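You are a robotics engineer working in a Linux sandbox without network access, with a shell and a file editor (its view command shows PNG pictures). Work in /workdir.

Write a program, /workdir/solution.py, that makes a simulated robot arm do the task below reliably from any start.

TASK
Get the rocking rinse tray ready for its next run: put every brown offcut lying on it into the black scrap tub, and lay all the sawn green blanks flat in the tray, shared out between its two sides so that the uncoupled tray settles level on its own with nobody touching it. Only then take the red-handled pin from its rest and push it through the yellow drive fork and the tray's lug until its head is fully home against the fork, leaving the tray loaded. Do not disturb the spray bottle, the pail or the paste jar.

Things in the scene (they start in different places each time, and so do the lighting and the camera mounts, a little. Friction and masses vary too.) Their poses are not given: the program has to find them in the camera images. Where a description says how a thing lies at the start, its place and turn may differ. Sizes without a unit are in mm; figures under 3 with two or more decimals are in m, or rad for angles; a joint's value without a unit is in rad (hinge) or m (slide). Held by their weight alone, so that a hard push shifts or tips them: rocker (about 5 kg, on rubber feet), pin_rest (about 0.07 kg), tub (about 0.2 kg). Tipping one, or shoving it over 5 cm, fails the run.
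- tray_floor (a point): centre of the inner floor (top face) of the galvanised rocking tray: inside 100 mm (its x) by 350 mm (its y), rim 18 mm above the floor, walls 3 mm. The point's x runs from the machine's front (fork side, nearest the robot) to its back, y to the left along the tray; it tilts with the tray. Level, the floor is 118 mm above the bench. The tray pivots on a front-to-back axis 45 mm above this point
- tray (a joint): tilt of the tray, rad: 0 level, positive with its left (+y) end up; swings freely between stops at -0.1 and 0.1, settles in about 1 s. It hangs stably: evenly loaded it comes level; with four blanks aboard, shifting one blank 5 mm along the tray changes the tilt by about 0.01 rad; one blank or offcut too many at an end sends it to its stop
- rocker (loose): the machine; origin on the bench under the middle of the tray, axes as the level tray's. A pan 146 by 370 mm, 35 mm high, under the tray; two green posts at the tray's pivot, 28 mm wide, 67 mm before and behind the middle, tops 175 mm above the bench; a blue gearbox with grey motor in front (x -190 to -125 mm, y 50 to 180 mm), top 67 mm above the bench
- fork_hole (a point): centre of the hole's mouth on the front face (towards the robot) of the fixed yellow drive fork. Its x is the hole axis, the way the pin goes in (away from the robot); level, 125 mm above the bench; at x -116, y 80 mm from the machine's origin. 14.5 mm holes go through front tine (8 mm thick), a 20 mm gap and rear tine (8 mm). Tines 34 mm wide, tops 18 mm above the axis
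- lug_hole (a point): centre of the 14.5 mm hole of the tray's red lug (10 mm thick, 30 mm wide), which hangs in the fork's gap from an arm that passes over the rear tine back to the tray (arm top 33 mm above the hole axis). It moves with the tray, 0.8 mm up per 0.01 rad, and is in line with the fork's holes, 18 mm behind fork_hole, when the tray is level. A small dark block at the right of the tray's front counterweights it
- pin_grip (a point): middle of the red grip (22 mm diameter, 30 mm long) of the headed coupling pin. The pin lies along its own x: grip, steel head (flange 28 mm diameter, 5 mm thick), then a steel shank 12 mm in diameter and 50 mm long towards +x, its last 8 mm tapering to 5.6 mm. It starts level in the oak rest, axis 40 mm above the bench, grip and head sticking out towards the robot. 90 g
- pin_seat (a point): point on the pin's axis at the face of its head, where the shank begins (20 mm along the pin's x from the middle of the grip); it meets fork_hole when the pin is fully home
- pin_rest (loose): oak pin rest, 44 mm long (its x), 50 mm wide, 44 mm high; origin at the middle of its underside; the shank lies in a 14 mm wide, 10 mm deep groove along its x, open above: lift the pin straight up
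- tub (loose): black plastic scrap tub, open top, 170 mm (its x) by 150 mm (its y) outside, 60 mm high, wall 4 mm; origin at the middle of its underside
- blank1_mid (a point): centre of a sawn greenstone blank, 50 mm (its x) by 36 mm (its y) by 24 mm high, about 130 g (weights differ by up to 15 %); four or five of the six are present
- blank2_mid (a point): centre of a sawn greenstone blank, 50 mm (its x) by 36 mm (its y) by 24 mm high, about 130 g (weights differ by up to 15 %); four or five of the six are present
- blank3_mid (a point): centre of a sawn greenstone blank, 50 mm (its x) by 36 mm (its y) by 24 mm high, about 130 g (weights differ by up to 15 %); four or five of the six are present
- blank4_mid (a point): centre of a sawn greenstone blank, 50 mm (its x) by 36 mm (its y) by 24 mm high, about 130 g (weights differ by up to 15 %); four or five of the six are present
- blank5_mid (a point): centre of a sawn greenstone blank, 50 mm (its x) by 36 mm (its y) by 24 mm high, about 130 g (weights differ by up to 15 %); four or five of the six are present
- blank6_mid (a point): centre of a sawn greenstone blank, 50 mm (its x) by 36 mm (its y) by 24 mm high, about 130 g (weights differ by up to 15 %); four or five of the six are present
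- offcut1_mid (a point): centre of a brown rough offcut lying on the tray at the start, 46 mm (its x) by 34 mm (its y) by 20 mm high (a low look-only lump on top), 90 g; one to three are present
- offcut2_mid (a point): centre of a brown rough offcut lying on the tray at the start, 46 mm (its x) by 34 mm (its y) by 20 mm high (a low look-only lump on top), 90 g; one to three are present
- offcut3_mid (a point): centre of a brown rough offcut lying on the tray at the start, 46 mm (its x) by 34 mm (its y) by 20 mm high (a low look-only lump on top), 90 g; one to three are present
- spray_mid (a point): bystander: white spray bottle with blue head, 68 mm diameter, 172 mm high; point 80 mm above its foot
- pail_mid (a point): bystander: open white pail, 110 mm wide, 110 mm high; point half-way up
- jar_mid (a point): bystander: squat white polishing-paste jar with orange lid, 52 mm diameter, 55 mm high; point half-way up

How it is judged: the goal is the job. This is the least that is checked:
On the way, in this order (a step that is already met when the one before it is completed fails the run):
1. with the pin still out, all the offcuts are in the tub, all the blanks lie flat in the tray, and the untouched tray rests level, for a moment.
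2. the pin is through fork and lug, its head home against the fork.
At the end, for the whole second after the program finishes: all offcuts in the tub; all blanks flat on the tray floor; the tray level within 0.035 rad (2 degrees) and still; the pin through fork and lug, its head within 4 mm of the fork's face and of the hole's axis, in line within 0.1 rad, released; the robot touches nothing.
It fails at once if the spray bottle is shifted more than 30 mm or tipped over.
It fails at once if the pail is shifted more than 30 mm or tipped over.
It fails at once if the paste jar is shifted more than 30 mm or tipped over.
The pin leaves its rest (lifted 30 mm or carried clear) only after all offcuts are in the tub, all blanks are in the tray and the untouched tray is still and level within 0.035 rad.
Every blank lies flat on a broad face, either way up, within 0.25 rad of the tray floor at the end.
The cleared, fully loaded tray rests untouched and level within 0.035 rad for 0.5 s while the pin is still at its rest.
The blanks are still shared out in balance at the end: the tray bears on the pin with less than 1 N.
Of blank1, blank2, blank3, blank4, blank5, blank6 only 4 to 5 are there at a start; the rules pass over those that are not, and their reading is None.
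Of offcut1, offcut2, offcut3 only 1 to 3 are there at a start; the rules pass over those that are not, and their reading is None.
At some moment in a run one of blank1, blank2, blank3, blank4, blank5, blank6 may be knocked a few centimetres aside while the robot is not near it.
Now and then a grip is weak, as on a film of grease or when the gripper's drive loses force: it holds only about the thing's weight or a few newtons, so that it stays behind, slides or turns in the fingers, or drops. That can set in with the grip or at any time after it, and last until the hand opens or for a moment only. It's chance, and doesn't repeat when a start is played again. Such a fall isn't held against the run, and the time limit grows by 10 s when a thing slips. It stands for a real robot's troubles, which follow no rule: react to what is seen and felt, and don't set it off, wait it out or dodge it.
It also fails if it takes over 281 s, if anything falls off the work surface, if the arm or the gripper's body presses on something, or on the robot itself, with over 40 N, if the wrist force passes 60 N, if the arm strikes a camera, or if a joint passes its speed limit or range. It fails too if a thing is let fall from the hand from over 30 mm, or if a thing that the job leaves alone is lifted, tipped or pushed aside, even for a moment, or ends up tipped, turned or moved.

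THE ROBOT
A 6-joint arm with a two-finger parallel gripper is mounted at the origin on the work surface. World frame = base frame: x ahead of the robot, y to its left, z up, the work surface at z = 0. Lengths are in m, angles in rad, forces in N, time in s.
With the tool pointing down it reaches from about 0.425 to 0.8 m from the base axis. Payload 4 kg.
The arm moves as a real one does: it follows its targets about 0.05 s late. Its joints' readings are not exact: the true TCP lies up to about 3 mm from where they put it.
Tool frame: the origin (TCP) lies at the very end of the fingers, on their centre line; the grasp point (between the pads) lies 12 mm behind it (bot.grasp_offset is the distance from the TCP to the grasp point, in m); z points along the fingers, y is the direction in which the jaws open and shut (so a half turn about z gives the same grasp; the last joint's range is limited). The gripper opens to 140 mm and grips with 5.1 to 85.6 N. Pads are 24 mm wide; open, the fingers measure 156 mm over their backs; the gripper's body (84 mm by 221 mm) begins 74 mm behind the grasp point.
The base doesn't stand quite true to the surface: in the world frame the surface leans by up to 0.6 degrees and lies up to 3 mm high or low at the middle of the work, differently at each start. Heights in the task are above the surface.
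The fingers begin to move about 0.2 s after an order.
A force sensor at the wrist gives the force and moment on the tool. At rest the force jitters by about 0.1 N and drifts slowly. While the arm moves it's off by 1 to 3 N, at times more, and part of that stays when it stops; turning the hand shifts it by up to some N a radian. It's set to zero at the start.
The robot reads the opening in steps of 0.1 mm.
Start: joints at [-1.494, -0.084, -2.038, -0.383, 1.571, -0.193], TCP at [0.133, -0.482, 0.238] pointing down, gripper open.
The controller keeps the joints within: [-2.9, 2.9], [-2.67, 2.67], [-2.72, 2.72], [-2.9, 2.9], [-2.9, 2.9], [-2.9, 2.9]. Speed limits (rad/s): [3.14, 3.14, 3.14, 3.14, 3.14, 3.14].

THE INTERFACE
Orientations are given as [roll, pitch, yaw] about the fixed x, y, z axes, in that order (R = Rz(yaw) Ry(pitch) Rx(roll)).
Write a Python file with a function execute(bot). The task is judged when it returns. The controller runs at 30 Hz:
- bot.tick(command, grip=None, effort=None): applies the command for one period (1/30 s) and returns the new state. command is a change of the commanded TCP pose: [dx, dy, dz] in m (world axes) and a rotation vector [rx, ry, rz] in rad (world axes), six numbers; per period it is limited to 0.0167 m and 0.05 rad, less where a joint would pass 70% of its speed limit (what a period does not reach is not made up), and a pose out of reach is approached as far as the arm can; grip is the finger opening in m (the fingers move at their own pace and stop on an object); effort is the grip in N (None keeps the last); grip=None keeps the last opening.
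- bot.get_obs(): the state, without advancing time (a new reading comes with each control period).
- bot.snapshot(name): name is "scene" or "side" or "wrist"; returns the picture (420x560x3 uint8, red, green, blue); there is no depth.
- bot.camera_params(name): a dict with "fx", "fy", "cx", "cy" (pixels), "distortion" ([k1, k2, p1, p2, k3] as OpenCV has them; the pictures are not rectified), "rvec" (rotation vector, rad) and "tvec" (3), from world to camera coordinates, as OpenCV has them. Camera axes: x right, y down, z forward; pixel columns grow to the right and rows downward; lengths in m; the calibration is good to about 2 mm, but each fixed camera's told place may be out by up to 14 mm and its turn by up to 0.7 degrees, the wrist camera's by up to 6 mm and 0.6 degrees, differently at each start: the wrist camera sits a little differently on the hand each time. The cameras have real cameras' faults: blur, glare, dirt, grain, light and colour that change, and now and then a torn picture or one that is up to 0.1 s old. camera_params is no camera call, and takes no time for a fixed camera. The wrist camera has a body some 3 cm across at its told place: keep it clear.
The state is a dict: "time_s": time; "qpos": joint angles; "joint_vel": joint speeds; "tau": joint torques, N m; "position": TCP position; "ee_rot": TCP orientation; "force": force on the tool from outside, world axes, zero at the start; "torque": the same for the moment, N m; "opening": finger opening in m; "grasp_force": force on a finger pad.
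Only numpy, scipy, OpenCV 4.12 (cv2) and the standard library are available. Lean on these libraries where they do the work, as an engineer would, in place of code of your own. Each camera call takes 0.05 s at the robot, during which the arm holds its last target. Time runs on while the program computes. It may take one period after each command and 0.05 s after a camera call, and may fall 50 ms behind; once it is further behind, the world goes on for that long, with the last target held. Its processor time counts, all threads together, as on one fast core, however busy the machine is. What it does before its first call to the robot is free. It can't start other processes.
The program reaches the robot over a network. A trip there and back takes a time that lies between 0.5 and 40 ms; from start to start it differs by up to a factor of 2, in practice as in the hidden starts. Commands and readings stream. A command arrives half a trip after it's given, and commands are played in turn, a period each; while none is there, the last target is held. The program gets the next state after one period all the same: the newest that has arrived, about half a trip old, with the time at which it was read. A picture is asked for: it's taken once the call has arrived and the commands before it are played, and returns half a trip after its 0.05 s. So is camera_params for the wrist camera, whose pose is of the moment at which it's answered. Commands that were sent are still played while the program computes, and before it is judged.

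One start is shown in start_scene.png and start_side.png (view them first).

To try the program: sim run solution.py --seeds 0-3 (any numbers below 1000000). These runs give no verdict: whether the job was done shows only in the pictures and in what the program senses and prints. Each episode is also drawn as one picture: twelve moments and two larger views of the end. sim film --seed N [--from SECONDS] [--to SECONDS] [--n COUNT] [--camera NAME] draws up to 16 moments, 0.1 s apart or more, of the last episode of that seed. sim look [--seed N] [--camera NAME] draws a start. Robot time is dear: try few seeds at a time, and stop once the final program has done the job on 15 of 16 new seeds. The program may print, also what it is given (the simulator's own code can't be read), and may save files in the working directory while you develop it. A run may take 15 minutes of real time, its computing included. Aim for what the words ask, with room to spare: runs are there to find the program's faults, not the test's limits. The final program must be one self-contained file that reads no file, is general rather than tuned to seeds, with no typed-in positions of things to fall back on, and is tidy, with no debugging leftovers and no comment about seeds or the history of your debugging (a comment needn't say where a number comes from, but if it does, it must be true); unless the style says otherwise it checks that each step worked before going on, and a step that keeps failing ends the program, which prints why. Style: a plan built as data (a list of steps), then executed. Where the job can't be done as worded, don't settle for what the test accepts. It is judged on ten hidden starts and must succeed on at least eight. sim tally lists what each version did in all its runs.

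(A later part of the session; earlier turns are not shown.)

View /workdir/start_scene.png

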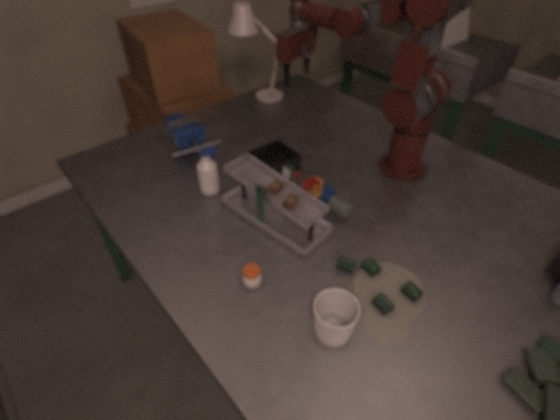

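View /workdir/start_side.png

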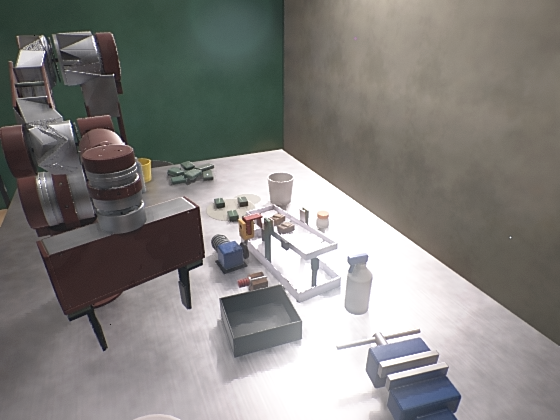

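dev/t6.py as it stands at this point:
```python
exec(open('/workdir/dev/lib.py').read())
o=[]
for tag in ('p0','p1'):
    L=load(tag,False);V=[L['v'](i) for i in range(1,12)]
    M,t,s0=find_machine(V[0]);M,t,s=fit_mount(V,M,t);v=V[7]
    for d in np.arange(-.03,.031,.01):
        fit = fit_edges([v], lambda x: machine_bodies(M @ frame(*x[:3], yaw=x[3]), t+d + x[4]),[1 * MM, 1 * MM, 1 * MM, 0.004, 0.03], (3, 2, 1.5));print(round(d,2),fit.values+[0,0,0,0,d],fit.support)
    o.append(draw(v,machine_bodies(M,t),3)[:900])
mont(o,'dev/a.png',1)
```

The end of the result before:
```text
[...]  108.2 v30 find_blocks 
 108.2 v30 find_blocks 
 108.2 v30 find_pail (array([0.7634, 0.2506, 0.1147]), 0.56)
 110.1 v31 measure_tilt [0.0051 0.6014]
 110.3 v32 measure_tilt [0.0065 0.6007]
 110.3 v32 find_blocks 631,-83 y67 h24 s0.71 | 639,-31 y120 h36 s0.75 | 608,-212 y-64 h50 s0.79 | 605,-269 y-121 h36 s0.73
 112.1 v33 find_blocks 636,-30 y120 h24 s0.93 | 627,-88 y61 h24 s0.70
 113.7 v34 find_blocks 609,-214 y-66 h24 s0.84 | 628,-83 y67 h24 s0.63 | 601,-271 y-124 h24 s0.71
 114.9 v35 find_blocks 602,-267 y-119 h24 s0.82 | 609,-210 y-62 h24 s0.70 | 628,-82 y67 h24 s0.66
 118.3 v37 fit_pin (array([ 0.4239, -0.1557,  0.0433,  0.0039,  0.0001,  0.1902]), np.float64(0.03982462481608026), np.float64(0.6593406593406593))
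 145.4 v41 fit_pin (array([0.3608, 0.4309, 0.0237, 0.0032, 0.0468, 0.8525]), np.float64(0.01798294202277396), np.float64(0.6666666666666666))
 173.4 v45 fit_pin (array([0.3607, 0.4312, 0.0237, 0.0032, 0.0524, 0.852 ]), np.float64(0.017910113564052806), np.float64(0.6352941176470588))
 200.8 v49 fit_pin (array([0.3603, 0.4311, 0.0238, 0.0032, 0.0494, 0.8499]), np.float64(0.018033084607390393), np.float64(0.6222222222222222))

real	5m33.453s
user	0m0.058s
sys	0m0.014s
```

```bash
cd /workdir; python3 - <<'E'
exec(open('/workdir/dev/lib.py').read())
L=load(0);t=L['views'][38]['t'];ticks(L,t+.8,t+3.6,2)
print(L['T'][(L['T'][:,0]>t+1)&(L['T'][:,0]<t+3.6)][::6,18:])
M=L['machine'];hold=frame(x=1.5*MM)@DOWN@frame(z=.0115)
v=L['v'](38);o=[draw(v,[(PIN,v.tool@inv(hold)),(FORK,M)],match=False)[:700]]
o+=[draw(L['v'](37),[(PIN,frame(0.4239, -0.1557,  0.0433,  0.0039,  0.0001,  0.1902))])[:700],draw(L['v'](41),[(PIN,frame(0.3608, 0.4309, 0.0237, 0.0032, 0.0468, 0.8525))])[:700]]
v=L['v'](32);o.append(draw(v,[([b.solid],b.pose) for b in find_blocks(v,'blank',lambda *a:tray_pose(M,.006))])[:700])
o.append(cv2.cvtColor(cv2.resize((v.tint('green')*800).clip(0,255).astype('uint8'),None,fx=2,fy=2),cv2.COLOR_GRAY2BGR)[:700]);o.append(draw(L['v'](1),[])[:700])
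mont(o,'dev/a.png',2,.85)
E
```

View /workdir/dev/a.png

```text
127.66 [442.8 -42.1 117.4] [-0.8  0.2 -0. ] [-2.3 -0.  -0.5] 21.4 34.1
127.72 [443.8 -42.3 117.4] [-0.5  0.2  0. ] [-2.7 -1.  -0.6] 21.4 34.1
127.79 [444.2 -42.3 117.4] [-0.1  0.1  0.1] [-2.3 -0.9 -0.3] 21.4 34.1
127.86 [444.3 -42.4 117.4] [0.3 0.1 0.1] [-1.9 -0.7 -0.9] 21.4 34.1
127.92 [444.3 -42.4 117.4] [0.3 0.1 0. ] [-2.6 -0.6 -0.6] 21.4 34.1
127.99 [444.3 -42.4 117.4] [0.3 0.1 0. ] [-2.1 -0.5 -0.8] 21.4 34.1
128.06 [444.3 -42.4 117.4] [0.3 0.1 0. ] [-2.3 -0.7 -0.5] 21.4 34.1
128.12 [444.6 -42.4 117.4] [-0.   0.2  0. ] [-2.4 -0.5 -0.9] 21.4 34.1
128.19 [445.1 -42.5 117.4] [-0.3  0.3  0.1] [-2.7 -0.7 -0.6] 21.4 34.1
128.26 [445.6 -42.5 117.4] [-0.2  0.2  0.2] [-2.5 -1.1 -0.7] 21.4 34.1
128.32 [446.2 -42.6 117.4] [-0.1  0.2  0.3] [-2.1 -0.9 -0.7] 21.4 34.1
128.39 [446.7 -42.7 117.4] [-0.1  0.2  0.2] [-2.  -0.9 -0.5] 21.4 34.1
128.46 [447.2 -42.8 117.4] [-0.1  0.2  0.2] [-1.8 -0.3 -0.6] 21.4 34.1
128.53 [447.7 -42.8 117.4] [-0.2  0.2  0.1] [-2.3 -0.5 -0.7] 21.4 34.1
128.59 [448.3 -42.9 117.4] [-0.2  0.2  0.1] [-2.  -0.5 -0.8] 21.4 34.1
128.66 [448.8 -43.  117.4] [-0.2  0.2  0.1] [-2.4 -0.4 -0.6] 21.4 34.1
128.72 [449.3 -43.1 117.4] [-0.2  0.2  0.1] [-2.  -0.9 -0.5] 21.4 34.1
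128.79 [449.8 -43.2 117.4] [-0.2  0.2  0. ] [-2.3 -0.7 -0.9] 21.4 34.1
128.86 [450.4 -43.2 117.4] [-0.2  0.2  0. ] [-2.6 -0.8 -0.9] 21.4 34.1
128.93 [450.8 -43.3 117.4] [-0.5  0.2 -0.2] [-3.9 -0.7  0.1] 21.4 34.1
128.99 [451.3 -43.4 117.4] [-0.8  0.3 -0.6] [-5.1 -0.4 -0.1] 21.4 34.1
129.06 [451.6 -43.4 117.4] [-0.9  0.3 -0.7] [-6.4  0.1  0.3] 21.4 34.2
129.12 [451.9 -43.5 117.4] [-1.   0.3 -0.8] [-7.8  0.2  0.7] 21.4 34.4
129.19 [452.1 -43.5 117.4] [-1.   0.3 -0.9] [-8.5  0.2  1.1] 21.4 34.4
129.26 [452.3 -43.5 117.4] [-1.1  0.4 -1. ] [-8.7  0.4  1.1] 21.4 34.2
129.32 [452.5 -43.5 117.4] [-1.3  0.4 -1.1] [-9.4  0.2  1. ] 21.4 34.2
129.39 [452.6 -43.6 117.4] [-1.4  0.4 -1.3] [-10.1   0.6   0.8] 21.4 34.2
129.46 [452.7 -43.6 117.4] [-1.5  0.4 -1.4] [-10.1   0.6   1. ] 21.4 34.1
129.53 [452.8 -43.6 117.4] [-1.6  0.4 -1.5] [-10.4   0.5   1. ] 21.4 34.1
129.59 [452.9 -43.6 117.4] [-1.7  0.4 -1.6] [-10.7   0.8   1. ] 21.4 34.1
129.66 [453.  -43.6 117.4] [-1.7  0.5 -1.6] [-11.1   0.6   1.2] 21.4 34.1
129.72 [453.  -43.6 117.4] [-1.8  0.5 -1.7] [-11.    0.7   0.9] 21.4 34.1
129.79 [453.1 -43.6 117.4] [-1.8  0.5 -1.7] [-11.4   0.7   0.9] 21.4 34.1
129.86 [453.1 -43.6 117.4] [-1.9  0.5 -1.8] [-11.7   0.7   0.9] 21.4 34.1
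129.93 [453.2 -43.6 117.4] [-1.9  0.5 -1.8] [-11.5   0.7   0.9] 21.4 34.1
129.99 [453.2 -43.6 117.4] [-1.9  0.5 -1.8] [-11.6   0.4   1.1] 21.4 34.1
130.06 [453.2 -43.6 117.4] [-1.9  0.5 -1.9] [-11.7   0.7   0.8] 21.4 34.1
130.12 [453.2 -43.7 117.4] [-2.   0.5 -1.9] [-12.1   0.6   0.9] 21.4 34.1
130.19 [453.2 -43.7 117.4] [-1.9  0.5 -1.9] [-12.1   0.7   1.1] 21.4 34.1
130.26 [453.1 -43.6 117.4] [-1.8  0.5 -1.9] [-11.9   0.8   0.8] 21.4 34.1
130.32 [452.1 -43.5 117.4] [-0.8  0.3 -1.9] [-11.3   0.7   0.8] 21.4 34.1
130.39 [449.9 -43.2 117.4] [ 1.   0.1 -1.4] [-6.  -0.9 -1.6] 21.4 33.0
130.46 [446.8 -42.7 117.4] [ 3.2 -0.  -0.2] [-2.  -0.9 -0. ] 21.4 33.7
[[-0.0128  0.0733  0.016 ]
 [-0.0114  0.0832  0.0176]
 [-0.0097  0.081   0.0193]
 [-0.0137  0.0735  0.0184]
 [-0.0043  0.0865  0.0217]
 [ 0.0394  0.3525  0.0287]
 [ 0.1541  1.1881  0.026 ]
 [ 0.2247  1.6564  0.0334]
 [ 0.2674  1.9144  0.0338]
 [ 0.2903  2.0797  0.0279]
 [ 0.3027  2.1749  0.0359]
 [ 0.3118  2.2309  0.0378]
 [ 0.3028  2.2459  0.0322]]
```

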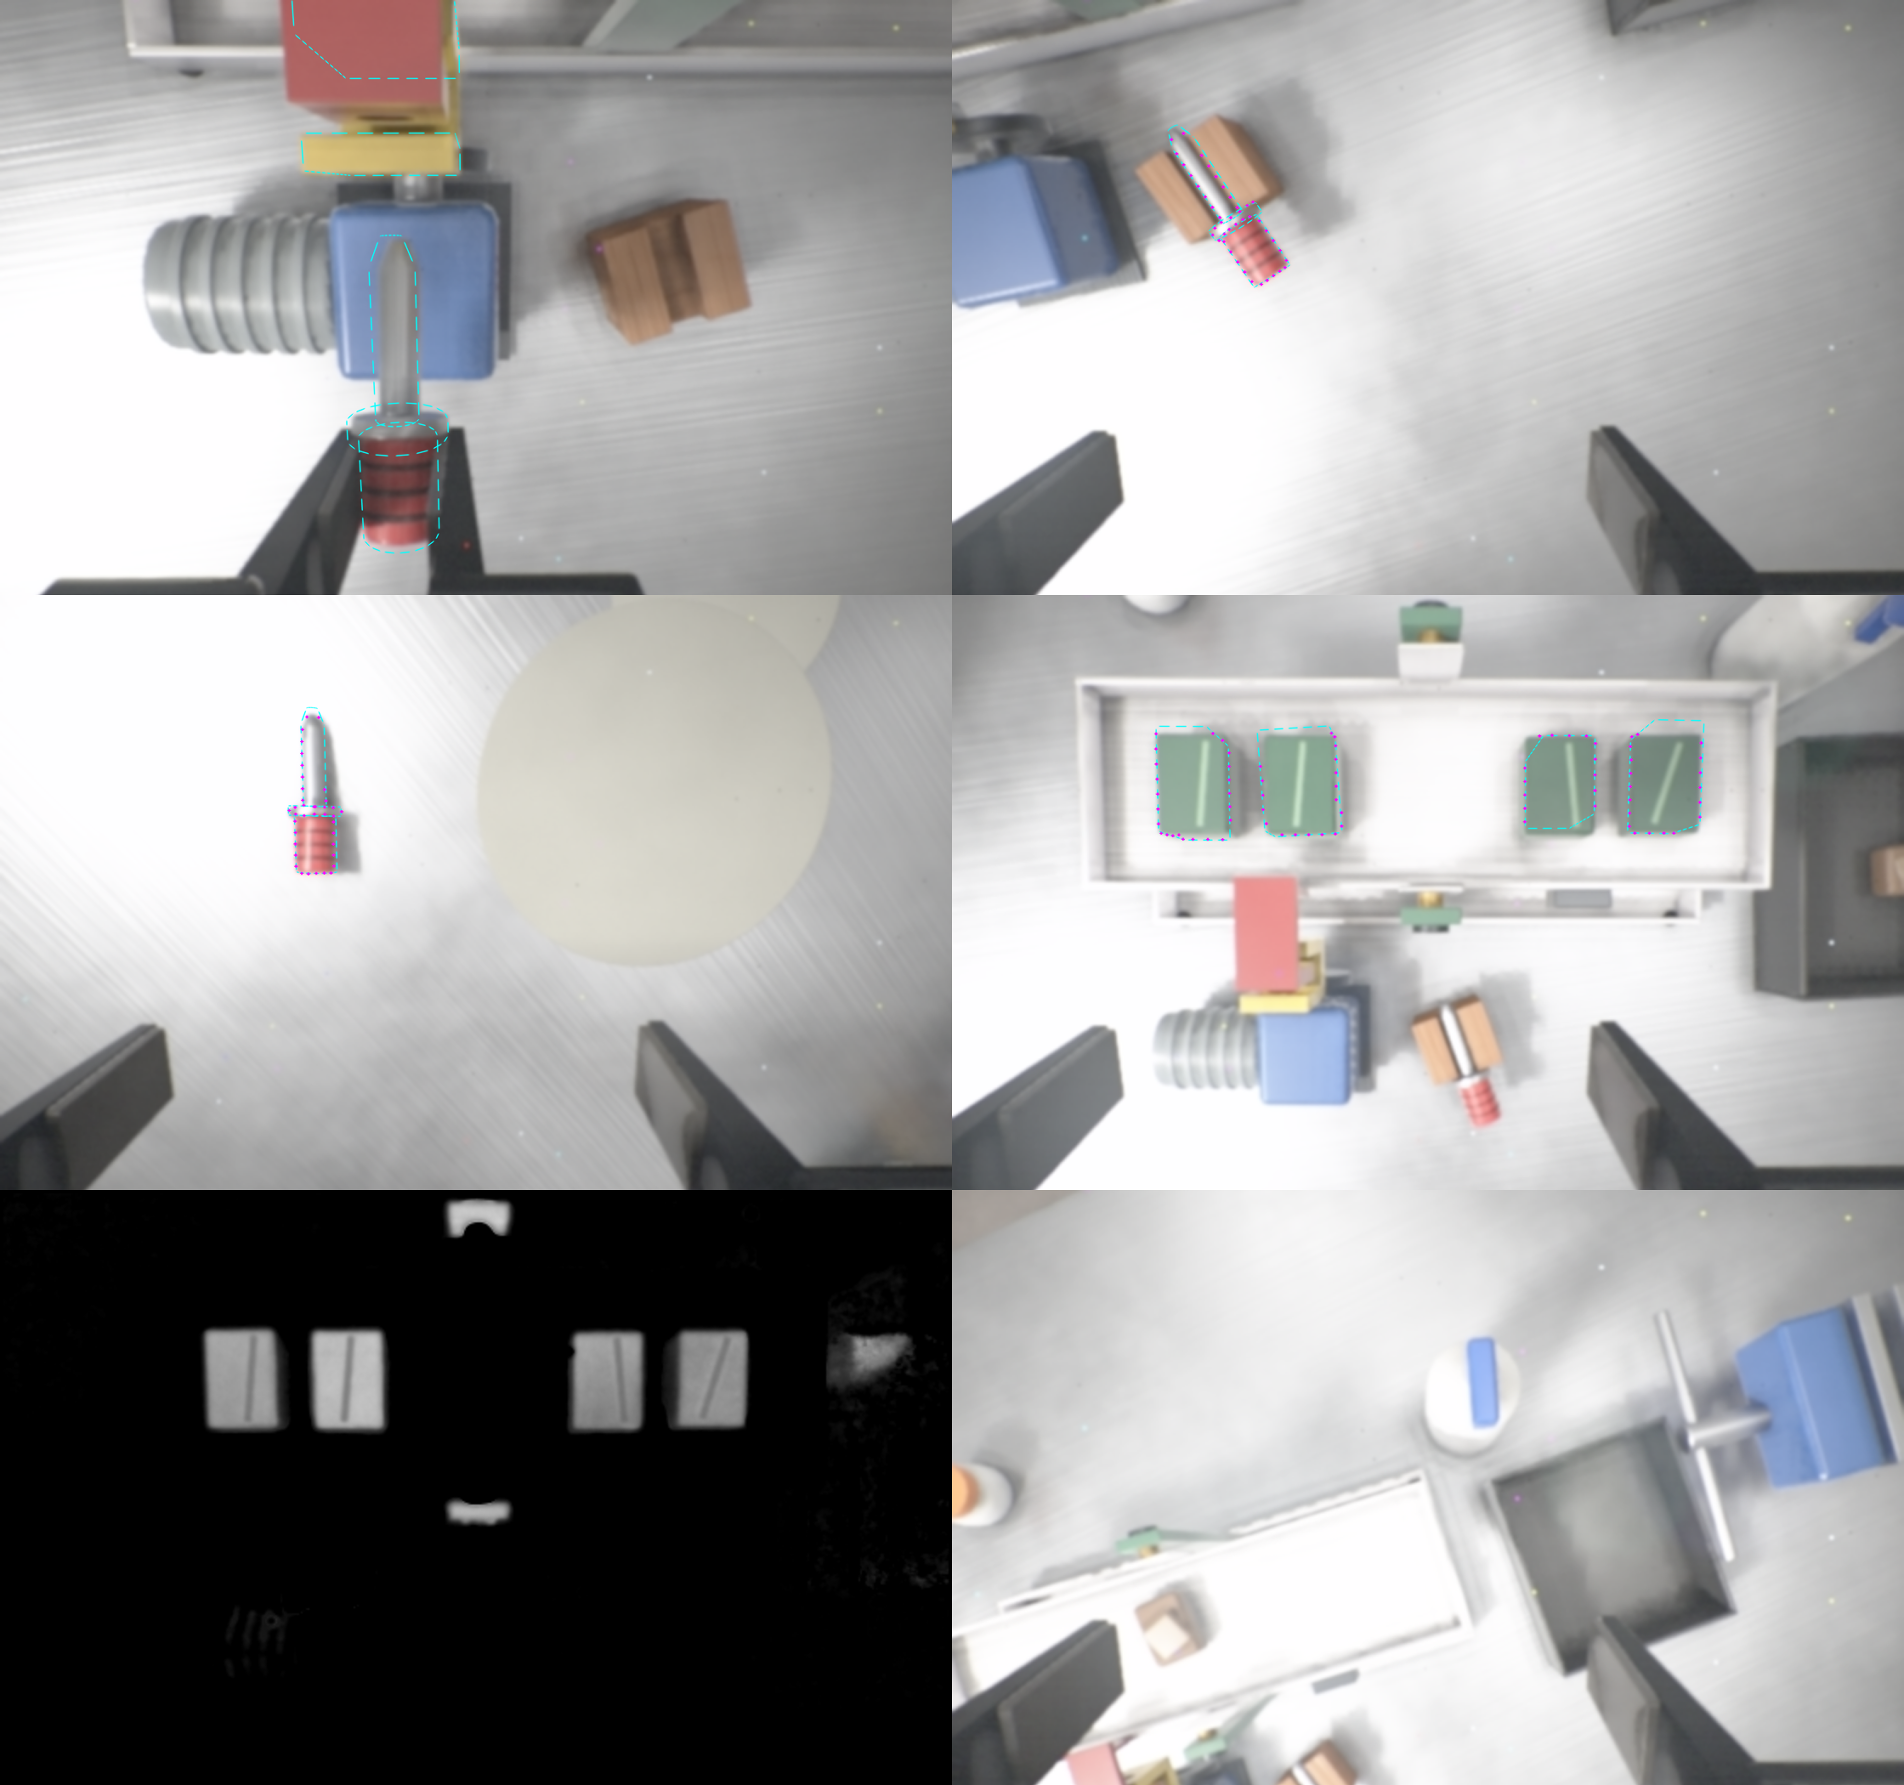

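```bash
cd /workdir; sim film --seed 0 --from 121.5 --to 127 --n 12 --camera wrist;python3 - <<'E'
exec(open('/workdir/dev/lib.py').read())
L=load(0);ticks(L,121.3,123.6,2)
M=L['machine'];hold=frame(x=1.5*MM)@DOWN@frame(z=.0115)
o=[]
for i in (38,42,46,50):
    v=L['v'](i);o.append(draw(v,[],5,match=False)[550:1700,950:1400])
mont(o,'dev/a.png',4,.9)
E
```

View /workdir/dev/a.png

```text
picture: /workdir/pics/part_1_0.png
121.32 [ 425.4 -155.3   50.3] [0.2 0.2 1.6] [-2.8 -1.8  0.2] 41.9 0.0
121.38 [ 425.4 -155.3   48.3] [0.2 0.2 1.5] [-2.1 -2.   0.1] 41.9 0.0
121.45 [ 425.4 -155.3   46.3] [0.2 0.1 1.6] [-2.9 -1.   0.3] 41.9 0.0
121.52 [ 425.4 -155.3   44.3] [0.2 0.1 1.5] [-2.2 -1.7  0.8] 41.9 0.0
121.58 [ 425.4 -155.3   42.3] [0.2 0.1 1.6] [-2.3 -1.4  1. ] 41.9 0.0
121.65 [ 425.4 -155.3   40.3] [0.2 0.1 1.6] [-2.6 -1.4  0.4] 41.9 0.0
121.72 [ 425.4 -155.3   38.3] [0.2 0.1 1.6] [-2.7 -1.2  0.1] 41.9 0.0
121.78 [ 425.4 -155.3   36.3] [0.2 0.1 1.6] [-3.1 -1.4  0.3] 41.9 0.0
121.85 [ 425.4 -155.3   34.3] [0.2 0.1 1.5] [-2.5 -1.   0.3] 41.9 0.0
121.92 [ 425.4 -155.3   32.7] [0.1 0.2 1.1] [-2.9 -2.  -0.2] 41.9 0.0
121.98 [ 425.4 -155.3   31.9] [-0.1  0.3  0.2] [-3.  -1.4 -0.1] 41.9 0.0
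122.05 [ 425.4 -155.3   31.8] [-0.2  0.4 -0.5] [-2.7 -1.5 -0. ] 41.9 0.0
122.12 [ 425.4 -155.3   31.8] [ 0.   0.2 -0.3] [-2.5 -1.7  0.2] 41.9 0.0
122.18 [ 425.4 -155.3   31.8] [-0.   0.2 -0.3] [-2.5 -1.5  0.2] 41.9 0.0
122.25 [ 425.4 -155.3   31.8] [-0.   0.3 -0.3] [-2.4 -1.4  0.2] 41.9 0.0
122.32 [ 425.4 -155.3   31.8] [ 0.   0.2 -0.3] [-2.7 -1.8  0.2] 40.3 0.0
122.38 [ 425.4 -155.3   31.8] [-0.   0.3 -0.3] [-2.5 -1.7  0.2] 29.9 0.0
122.45 [ 425.4 -155.3   31.8] [-0.   0.2 -0.2] [-2.6 -2.  -0.2] 21.2 59.7
122.52 [ 425.4 -155.3   31.8] [ 0.   0.2 -0.2] [-2.5 -1.4 -0.6] 21.2 59.7
122.58 [ 425.4 -155.3   31.9] [-0.   0.2 -0.3] [-2.7 -1.3 -0.9] 21.2 59.7
122.65 [ 425.4 -155.3   32.7] [ 0.   0.2 -0.8] [-2.7 -1.4 -0.7] 21.2 59.7
122.72 [ 425.4 -155.3   34.5] [-0.   0.2 -1.8] [-2.3 -1.4 -1.3] 21.2 59.7
122.78 [ 425.4 -155.3   37.3] [-0.1  0.3 -2.7] [-2.4 -1.5 -2. ] 21.2 59.7
122.85 [ 425.4 -155.3   40.9] [-0.   0.2 -3.1] [-1.8 -1.4 -1. ] 21.2 59.7
122.92 [ 425.4 -155.3   44.8] [ 0.1  0.1 -3.1] [-2.9 -2.  -0.4] 21.2 59.7
122.98 [ 425.4 -155.3   48.7] [ 0.1  0.1 -2.8] [-2.7 -0.8  0.1] 21.2 59.7
123.05 [ 425.4 -155.3   52.1] [ 0.   0.2 -2.2] [-1.7 -2.1  0.2] 21.2 59.7
123.12 [ 425.4 -155.3   54.6] [-0.   0.3 -1.5] [-2.5 -1.5 -0.6] 21.2 59.7
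123.18 [ 425.4 -155.3   56.2] [ 0.1  0.2 -0.5] [-2.5 -1.8 -0.2] 21.2 59.7
123.25 [ 425.4 -155.3   56.7] [0.3 0.1 0.2] [-2.3 -1.  -0.5] 21.2 59.7
123.32 [ 425.4 -155.3   56.8] [0.1 0.1 0.3] [-2.6 -1.2 -0.6] 21.2 59.7
123.38 [ 425.4 -155.3   57.2] [-0.1  0.3 -0.3] [-3.2 -1.3 -0.9] 21.2 59.7
123.45 [ 425.4 -155.3   59.6] [-0.5  0.4 -2.8] [-2.4 -1.5 -1.5] 21.2 44.9
123.52 [ 425.4 -155.3   65.3] [-1.4  1.  -6.7] [-2.9 -1.2 -2.3] 21.4 34.6
123.58 [ 425.4 -155.3   74.7] [ -1.7   1.1 -10.2] [-2.4 -2.7 -2.4] 21.4 34.1
```

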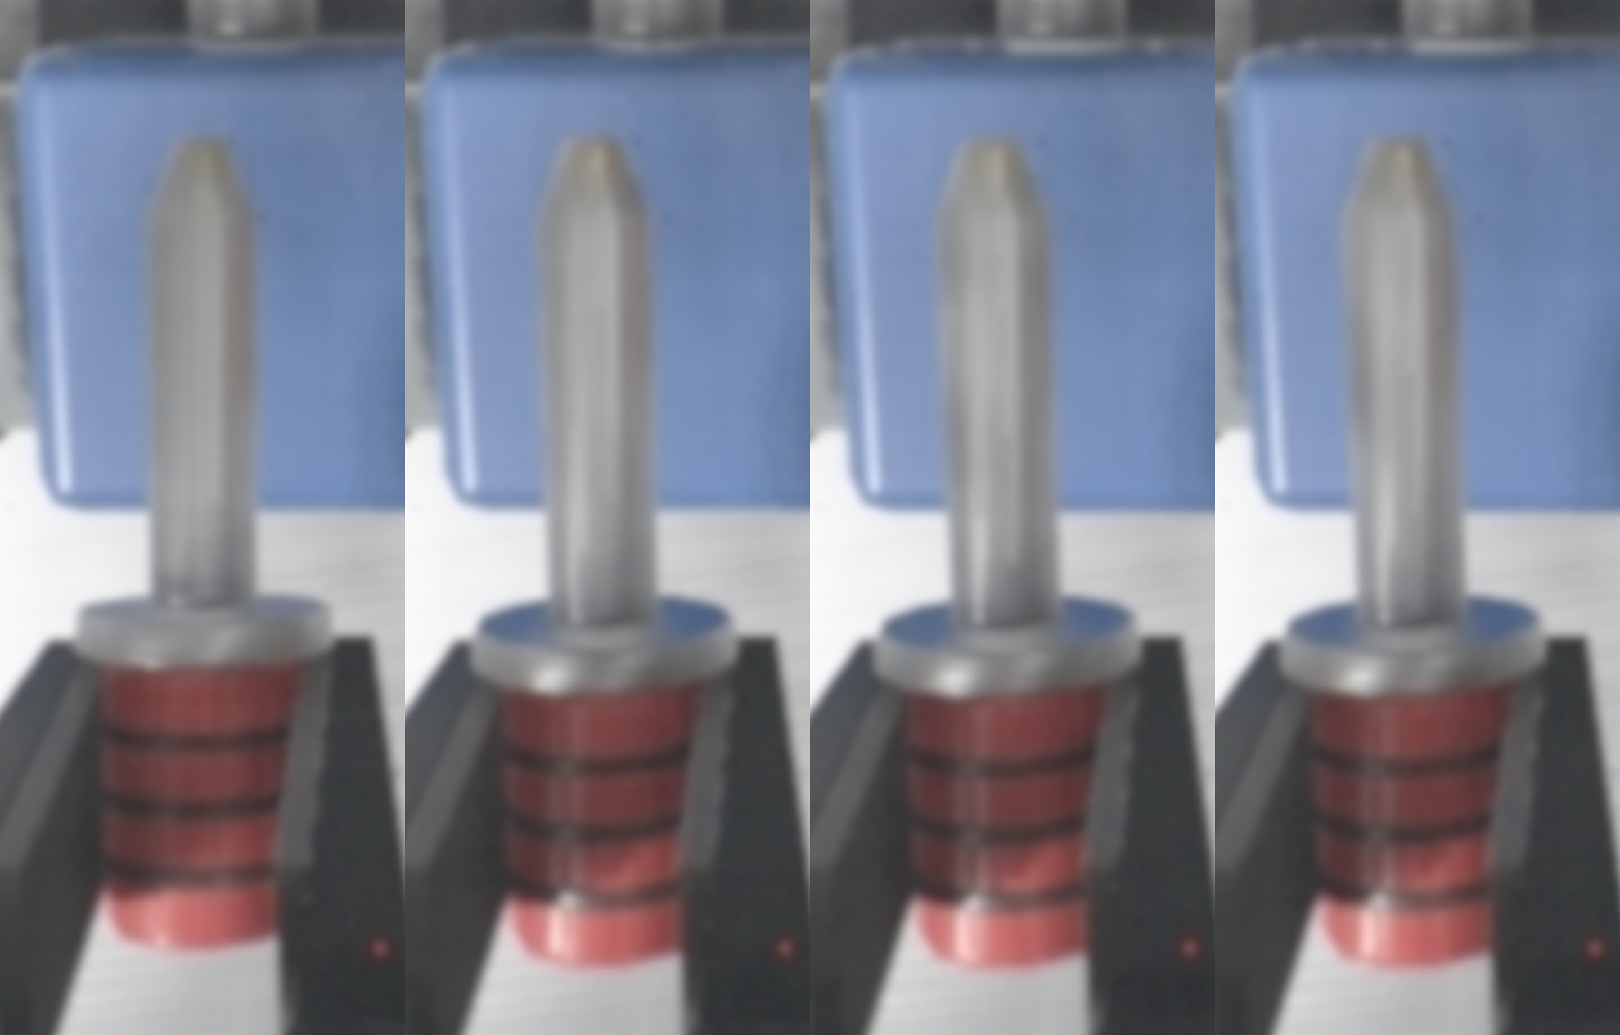

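```bash
cd /workdir; python3 - <<'E'
exec(open('/workdir/dev/lib.py').read())
L=load(0)
M=L['machine'];hold=frame(x=1.5*MM)@DOWN@frame(z=.0115)
def cut(v):
    v.clear[:]=0;v.clear[2:330,2:-2]=1;v.tints={};return v
for i in (38,42,46,50):
    for vv in (L['v'](i),cut(L['v'](i))):
      g=vv.tool@inv(hold)
      print(i,[ (p6(inv(g)@p)[[0,1,2,4]].round(4).tolist(),round(float(s),2)) for p,s in (fit_pose([vv],PIN,g@frame(pitch=a),{X:2*MM,Y:.3*MM,Z:2*MM,PITCH:.2},(4,3,2,2)) for a in (0,.15,.3))])
t=L['views'][42]['t'];ticks(L,t+1.2,t+3.4,6)
bench=M@frame(yaw=-heading(M[:,0]))
for a,b in ((36,37),(40,41),(44,45)):
    V=[L['v'](a),L['v'](b)];g=frame(0.3608, 0.4309, 0.0237, 0.0032, 0.0, 0.8525) if a>36 else frame(0.4239, -0.1557,  0.0433,  0.0039,  0.0001,  0.1902)
    for pt in (-.1,0,.1,.2):
        p,s=fit_pose(V,PIN,g@frame(pitch=pt),{X: 3 * MM, Y: 3 * MM, Z: 3 * MM, YAW: 0.1,PITCH:.15},(3,2,2));print(a,pt,p6(p),s, fit_pose(V,PIN,g@frame(pitch=pt),{X: 3 * MM, Y: 3 * MM, Z: 3 * MM, YAW: 0.1},(3,2,2))[1])
E
```

```text
38 [([-0.0011, -0.0001, -0.0001, 0.1186], 0.07), ([0.0003, 0.0, -0.0002, 0.1773], 0.11), ([0.0, 0.0, 0.0001, 0.223], 0.12)]
38 [([-0.0012, -0.0001, -0.0005, 0.1286], 0.26), ([-0.0007, 0.0001, -0.0017, 0.2601], 0.51), ([-0.0006, 0.0001, -0.0016, 0.2618], 0.51)]
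42 [([0.0006, 0.0001, -0.0001, -0.0117], 0.11), ([0.0002, 0.0001, 0.0001, 0.021], 0.09), ([-0.0021, -0.0001, -0.0002, 0.4463], 0.08)]
42 [([-0.0014, 0.0001, -0.0002, 0.1714], 0.45), ([-0.0014, 0.0001, -0.0002, 0.1727], 0.43), ([-0.0014, 0.0001, -0.0001, 0.1807], 0.43)]
46 [([0.0013, 0.0002, 0.0001, -0.0696], 0.09), ([0.0002, 0.0001, 0.0002, 0.0155], 0.07), ([-0.0002, -0.0001, -0.0004, 0.4167], 0.1)]
46 [([-0.0012, 0.0001, 0.0007, 0.1666], 0.42), ([-0.0012, 0.0001, 0.0007, 0.1701], 0.45), ([-0.0009, 0.0001, 0.0001, 0.2732], 0.29)]
50 [([0.0008, 0.0001, -0.0, -0.0333], 0.09), ([0.0003, 0.0001, 0.0002, 0.0139], 0.09), ([-0.0016, -0.0001, -0.0002, 0.4], 0.1)]
50 [([-0.0013, 0.0001, 0.0002, 0.1673], 0.43), ([-0.0013, 0.0001, 0.0003, 0.1719], 0.43), ([-0.0008, 0.0001, 0.0, 0.2754], 0.33)]
156.38 [444.3 -42.4 117.4] [ 0.2  0.2 -0. ] [-2.3 -0.8 -1.1] 21.0 60.0
156.57 [445.7 -42.5 117.4] [-0.2  0.2  0.2] [-2.1 -0.8 -0.7] 21.0 60.0
156.78 [447.2 -42.8 117.4] [-0.1  0.2  0.2] [-2.5 -0.1 -0.5] 21.0 60.0
156.97 [448.8 -43.  117.4] [-0.2  0.2  0.1] [-2.5 -0.5 -0.6] 21.0 60.0
157.18 [450.3 -43.2 117.4] [-0.6  0.3 -0.4] [-6.  -0.3  0.6] 21.0 60.0
157.38 [450.9 -43.3 117.4] [-1.1  0.3 -1.1] [-10.6   0.6   2.3] 21.0 60.0
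157.57 [451.2 -43.3 117.7] [-1.3  0.3 -1.3] [-11.8   0.8   2.8] 21.0 60.0
157.78 [451.3 -43.4 118. ] [-1.5  0.4 -1.6] [-11.9   0.7   2.6] 21.0 60.0
157.97 [451.4 -43.4 118.3] [-1.6  0.4 -1.9] [-11.3   0.6   2.2] 21.0 60.0
158.18 [451.6 -43.4 118.5] [-1.7  0.4 -2.1] [-11.4   0.7   2.2] 21.0 60.0
158.38 [451.5 -43.4 118.7] [-1.6  0.4 -2.2] [-11.5   0.5   2.1] 21.0 60.0
158.57 [445.6 -42.5 118.7] [ 3.1 -0.1 -0.1] [-1.2  0.  -0.3] 21.0 60.0
36 -0.1 [ 0.4245 -0.1554  0.0424  0.0026 -0.0881  0.2027] 0.6413043478260869 0.6494845360824743
36 0 [ 0.4239 -0.1556  0.0425  0.0039  0.0041  0.1891] 0.7032967032967034 0.6923076923076923
36 0.1 [ 0.4239 -0.1557  0.0426  0.004   0.0103  0.1913] 0.6923076923076923 0.5384615384615384
36 0.2 [ 0.4234 -0.1555  0.0416  0.011   0.0939  0.2263] 0.6703296703296703 0.5
40 -0.1 [0.3607 0.431  0.0234 0.0032 0.0392 0.8526] 0.6333333333333333 0.5
40 0 [0.3608 0.431  0.0234 0.0032 0.0381 0.8513] 0.6559139784946236 0.5714285714285714
40 0.1 [0.3608 0.431  0.0236 0.0032 0.0461 0.8527] 0.6702127659574468 0.6966292134831461
40 0.2 [ 0.3601  0.4302  0.0239 -0.0015  0.1478  0.8291] 0.5617977528089888 0.5955056179775281
44 -0.1 [0.3607 0.4313 0.0235 0.0034 0.0404 0.8505] 0.6222222222222222 0.5632183908045977
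44 0 [0.3608 0.4313 0.0234 0.0032 0.0388 0.8506] 0.6559139784946236 0.5833333333333334
44 0.1 [0.3608 0.4313 0.0236 0.0031 0.0447 0.8514] 0.6702127659574468 0.6966292134831461
44 0.2 [ 0.3602  0.4306  0.0238 -0.0018  0.1453  0.8275] 0.6067415730337079 0.6111111111111112
```

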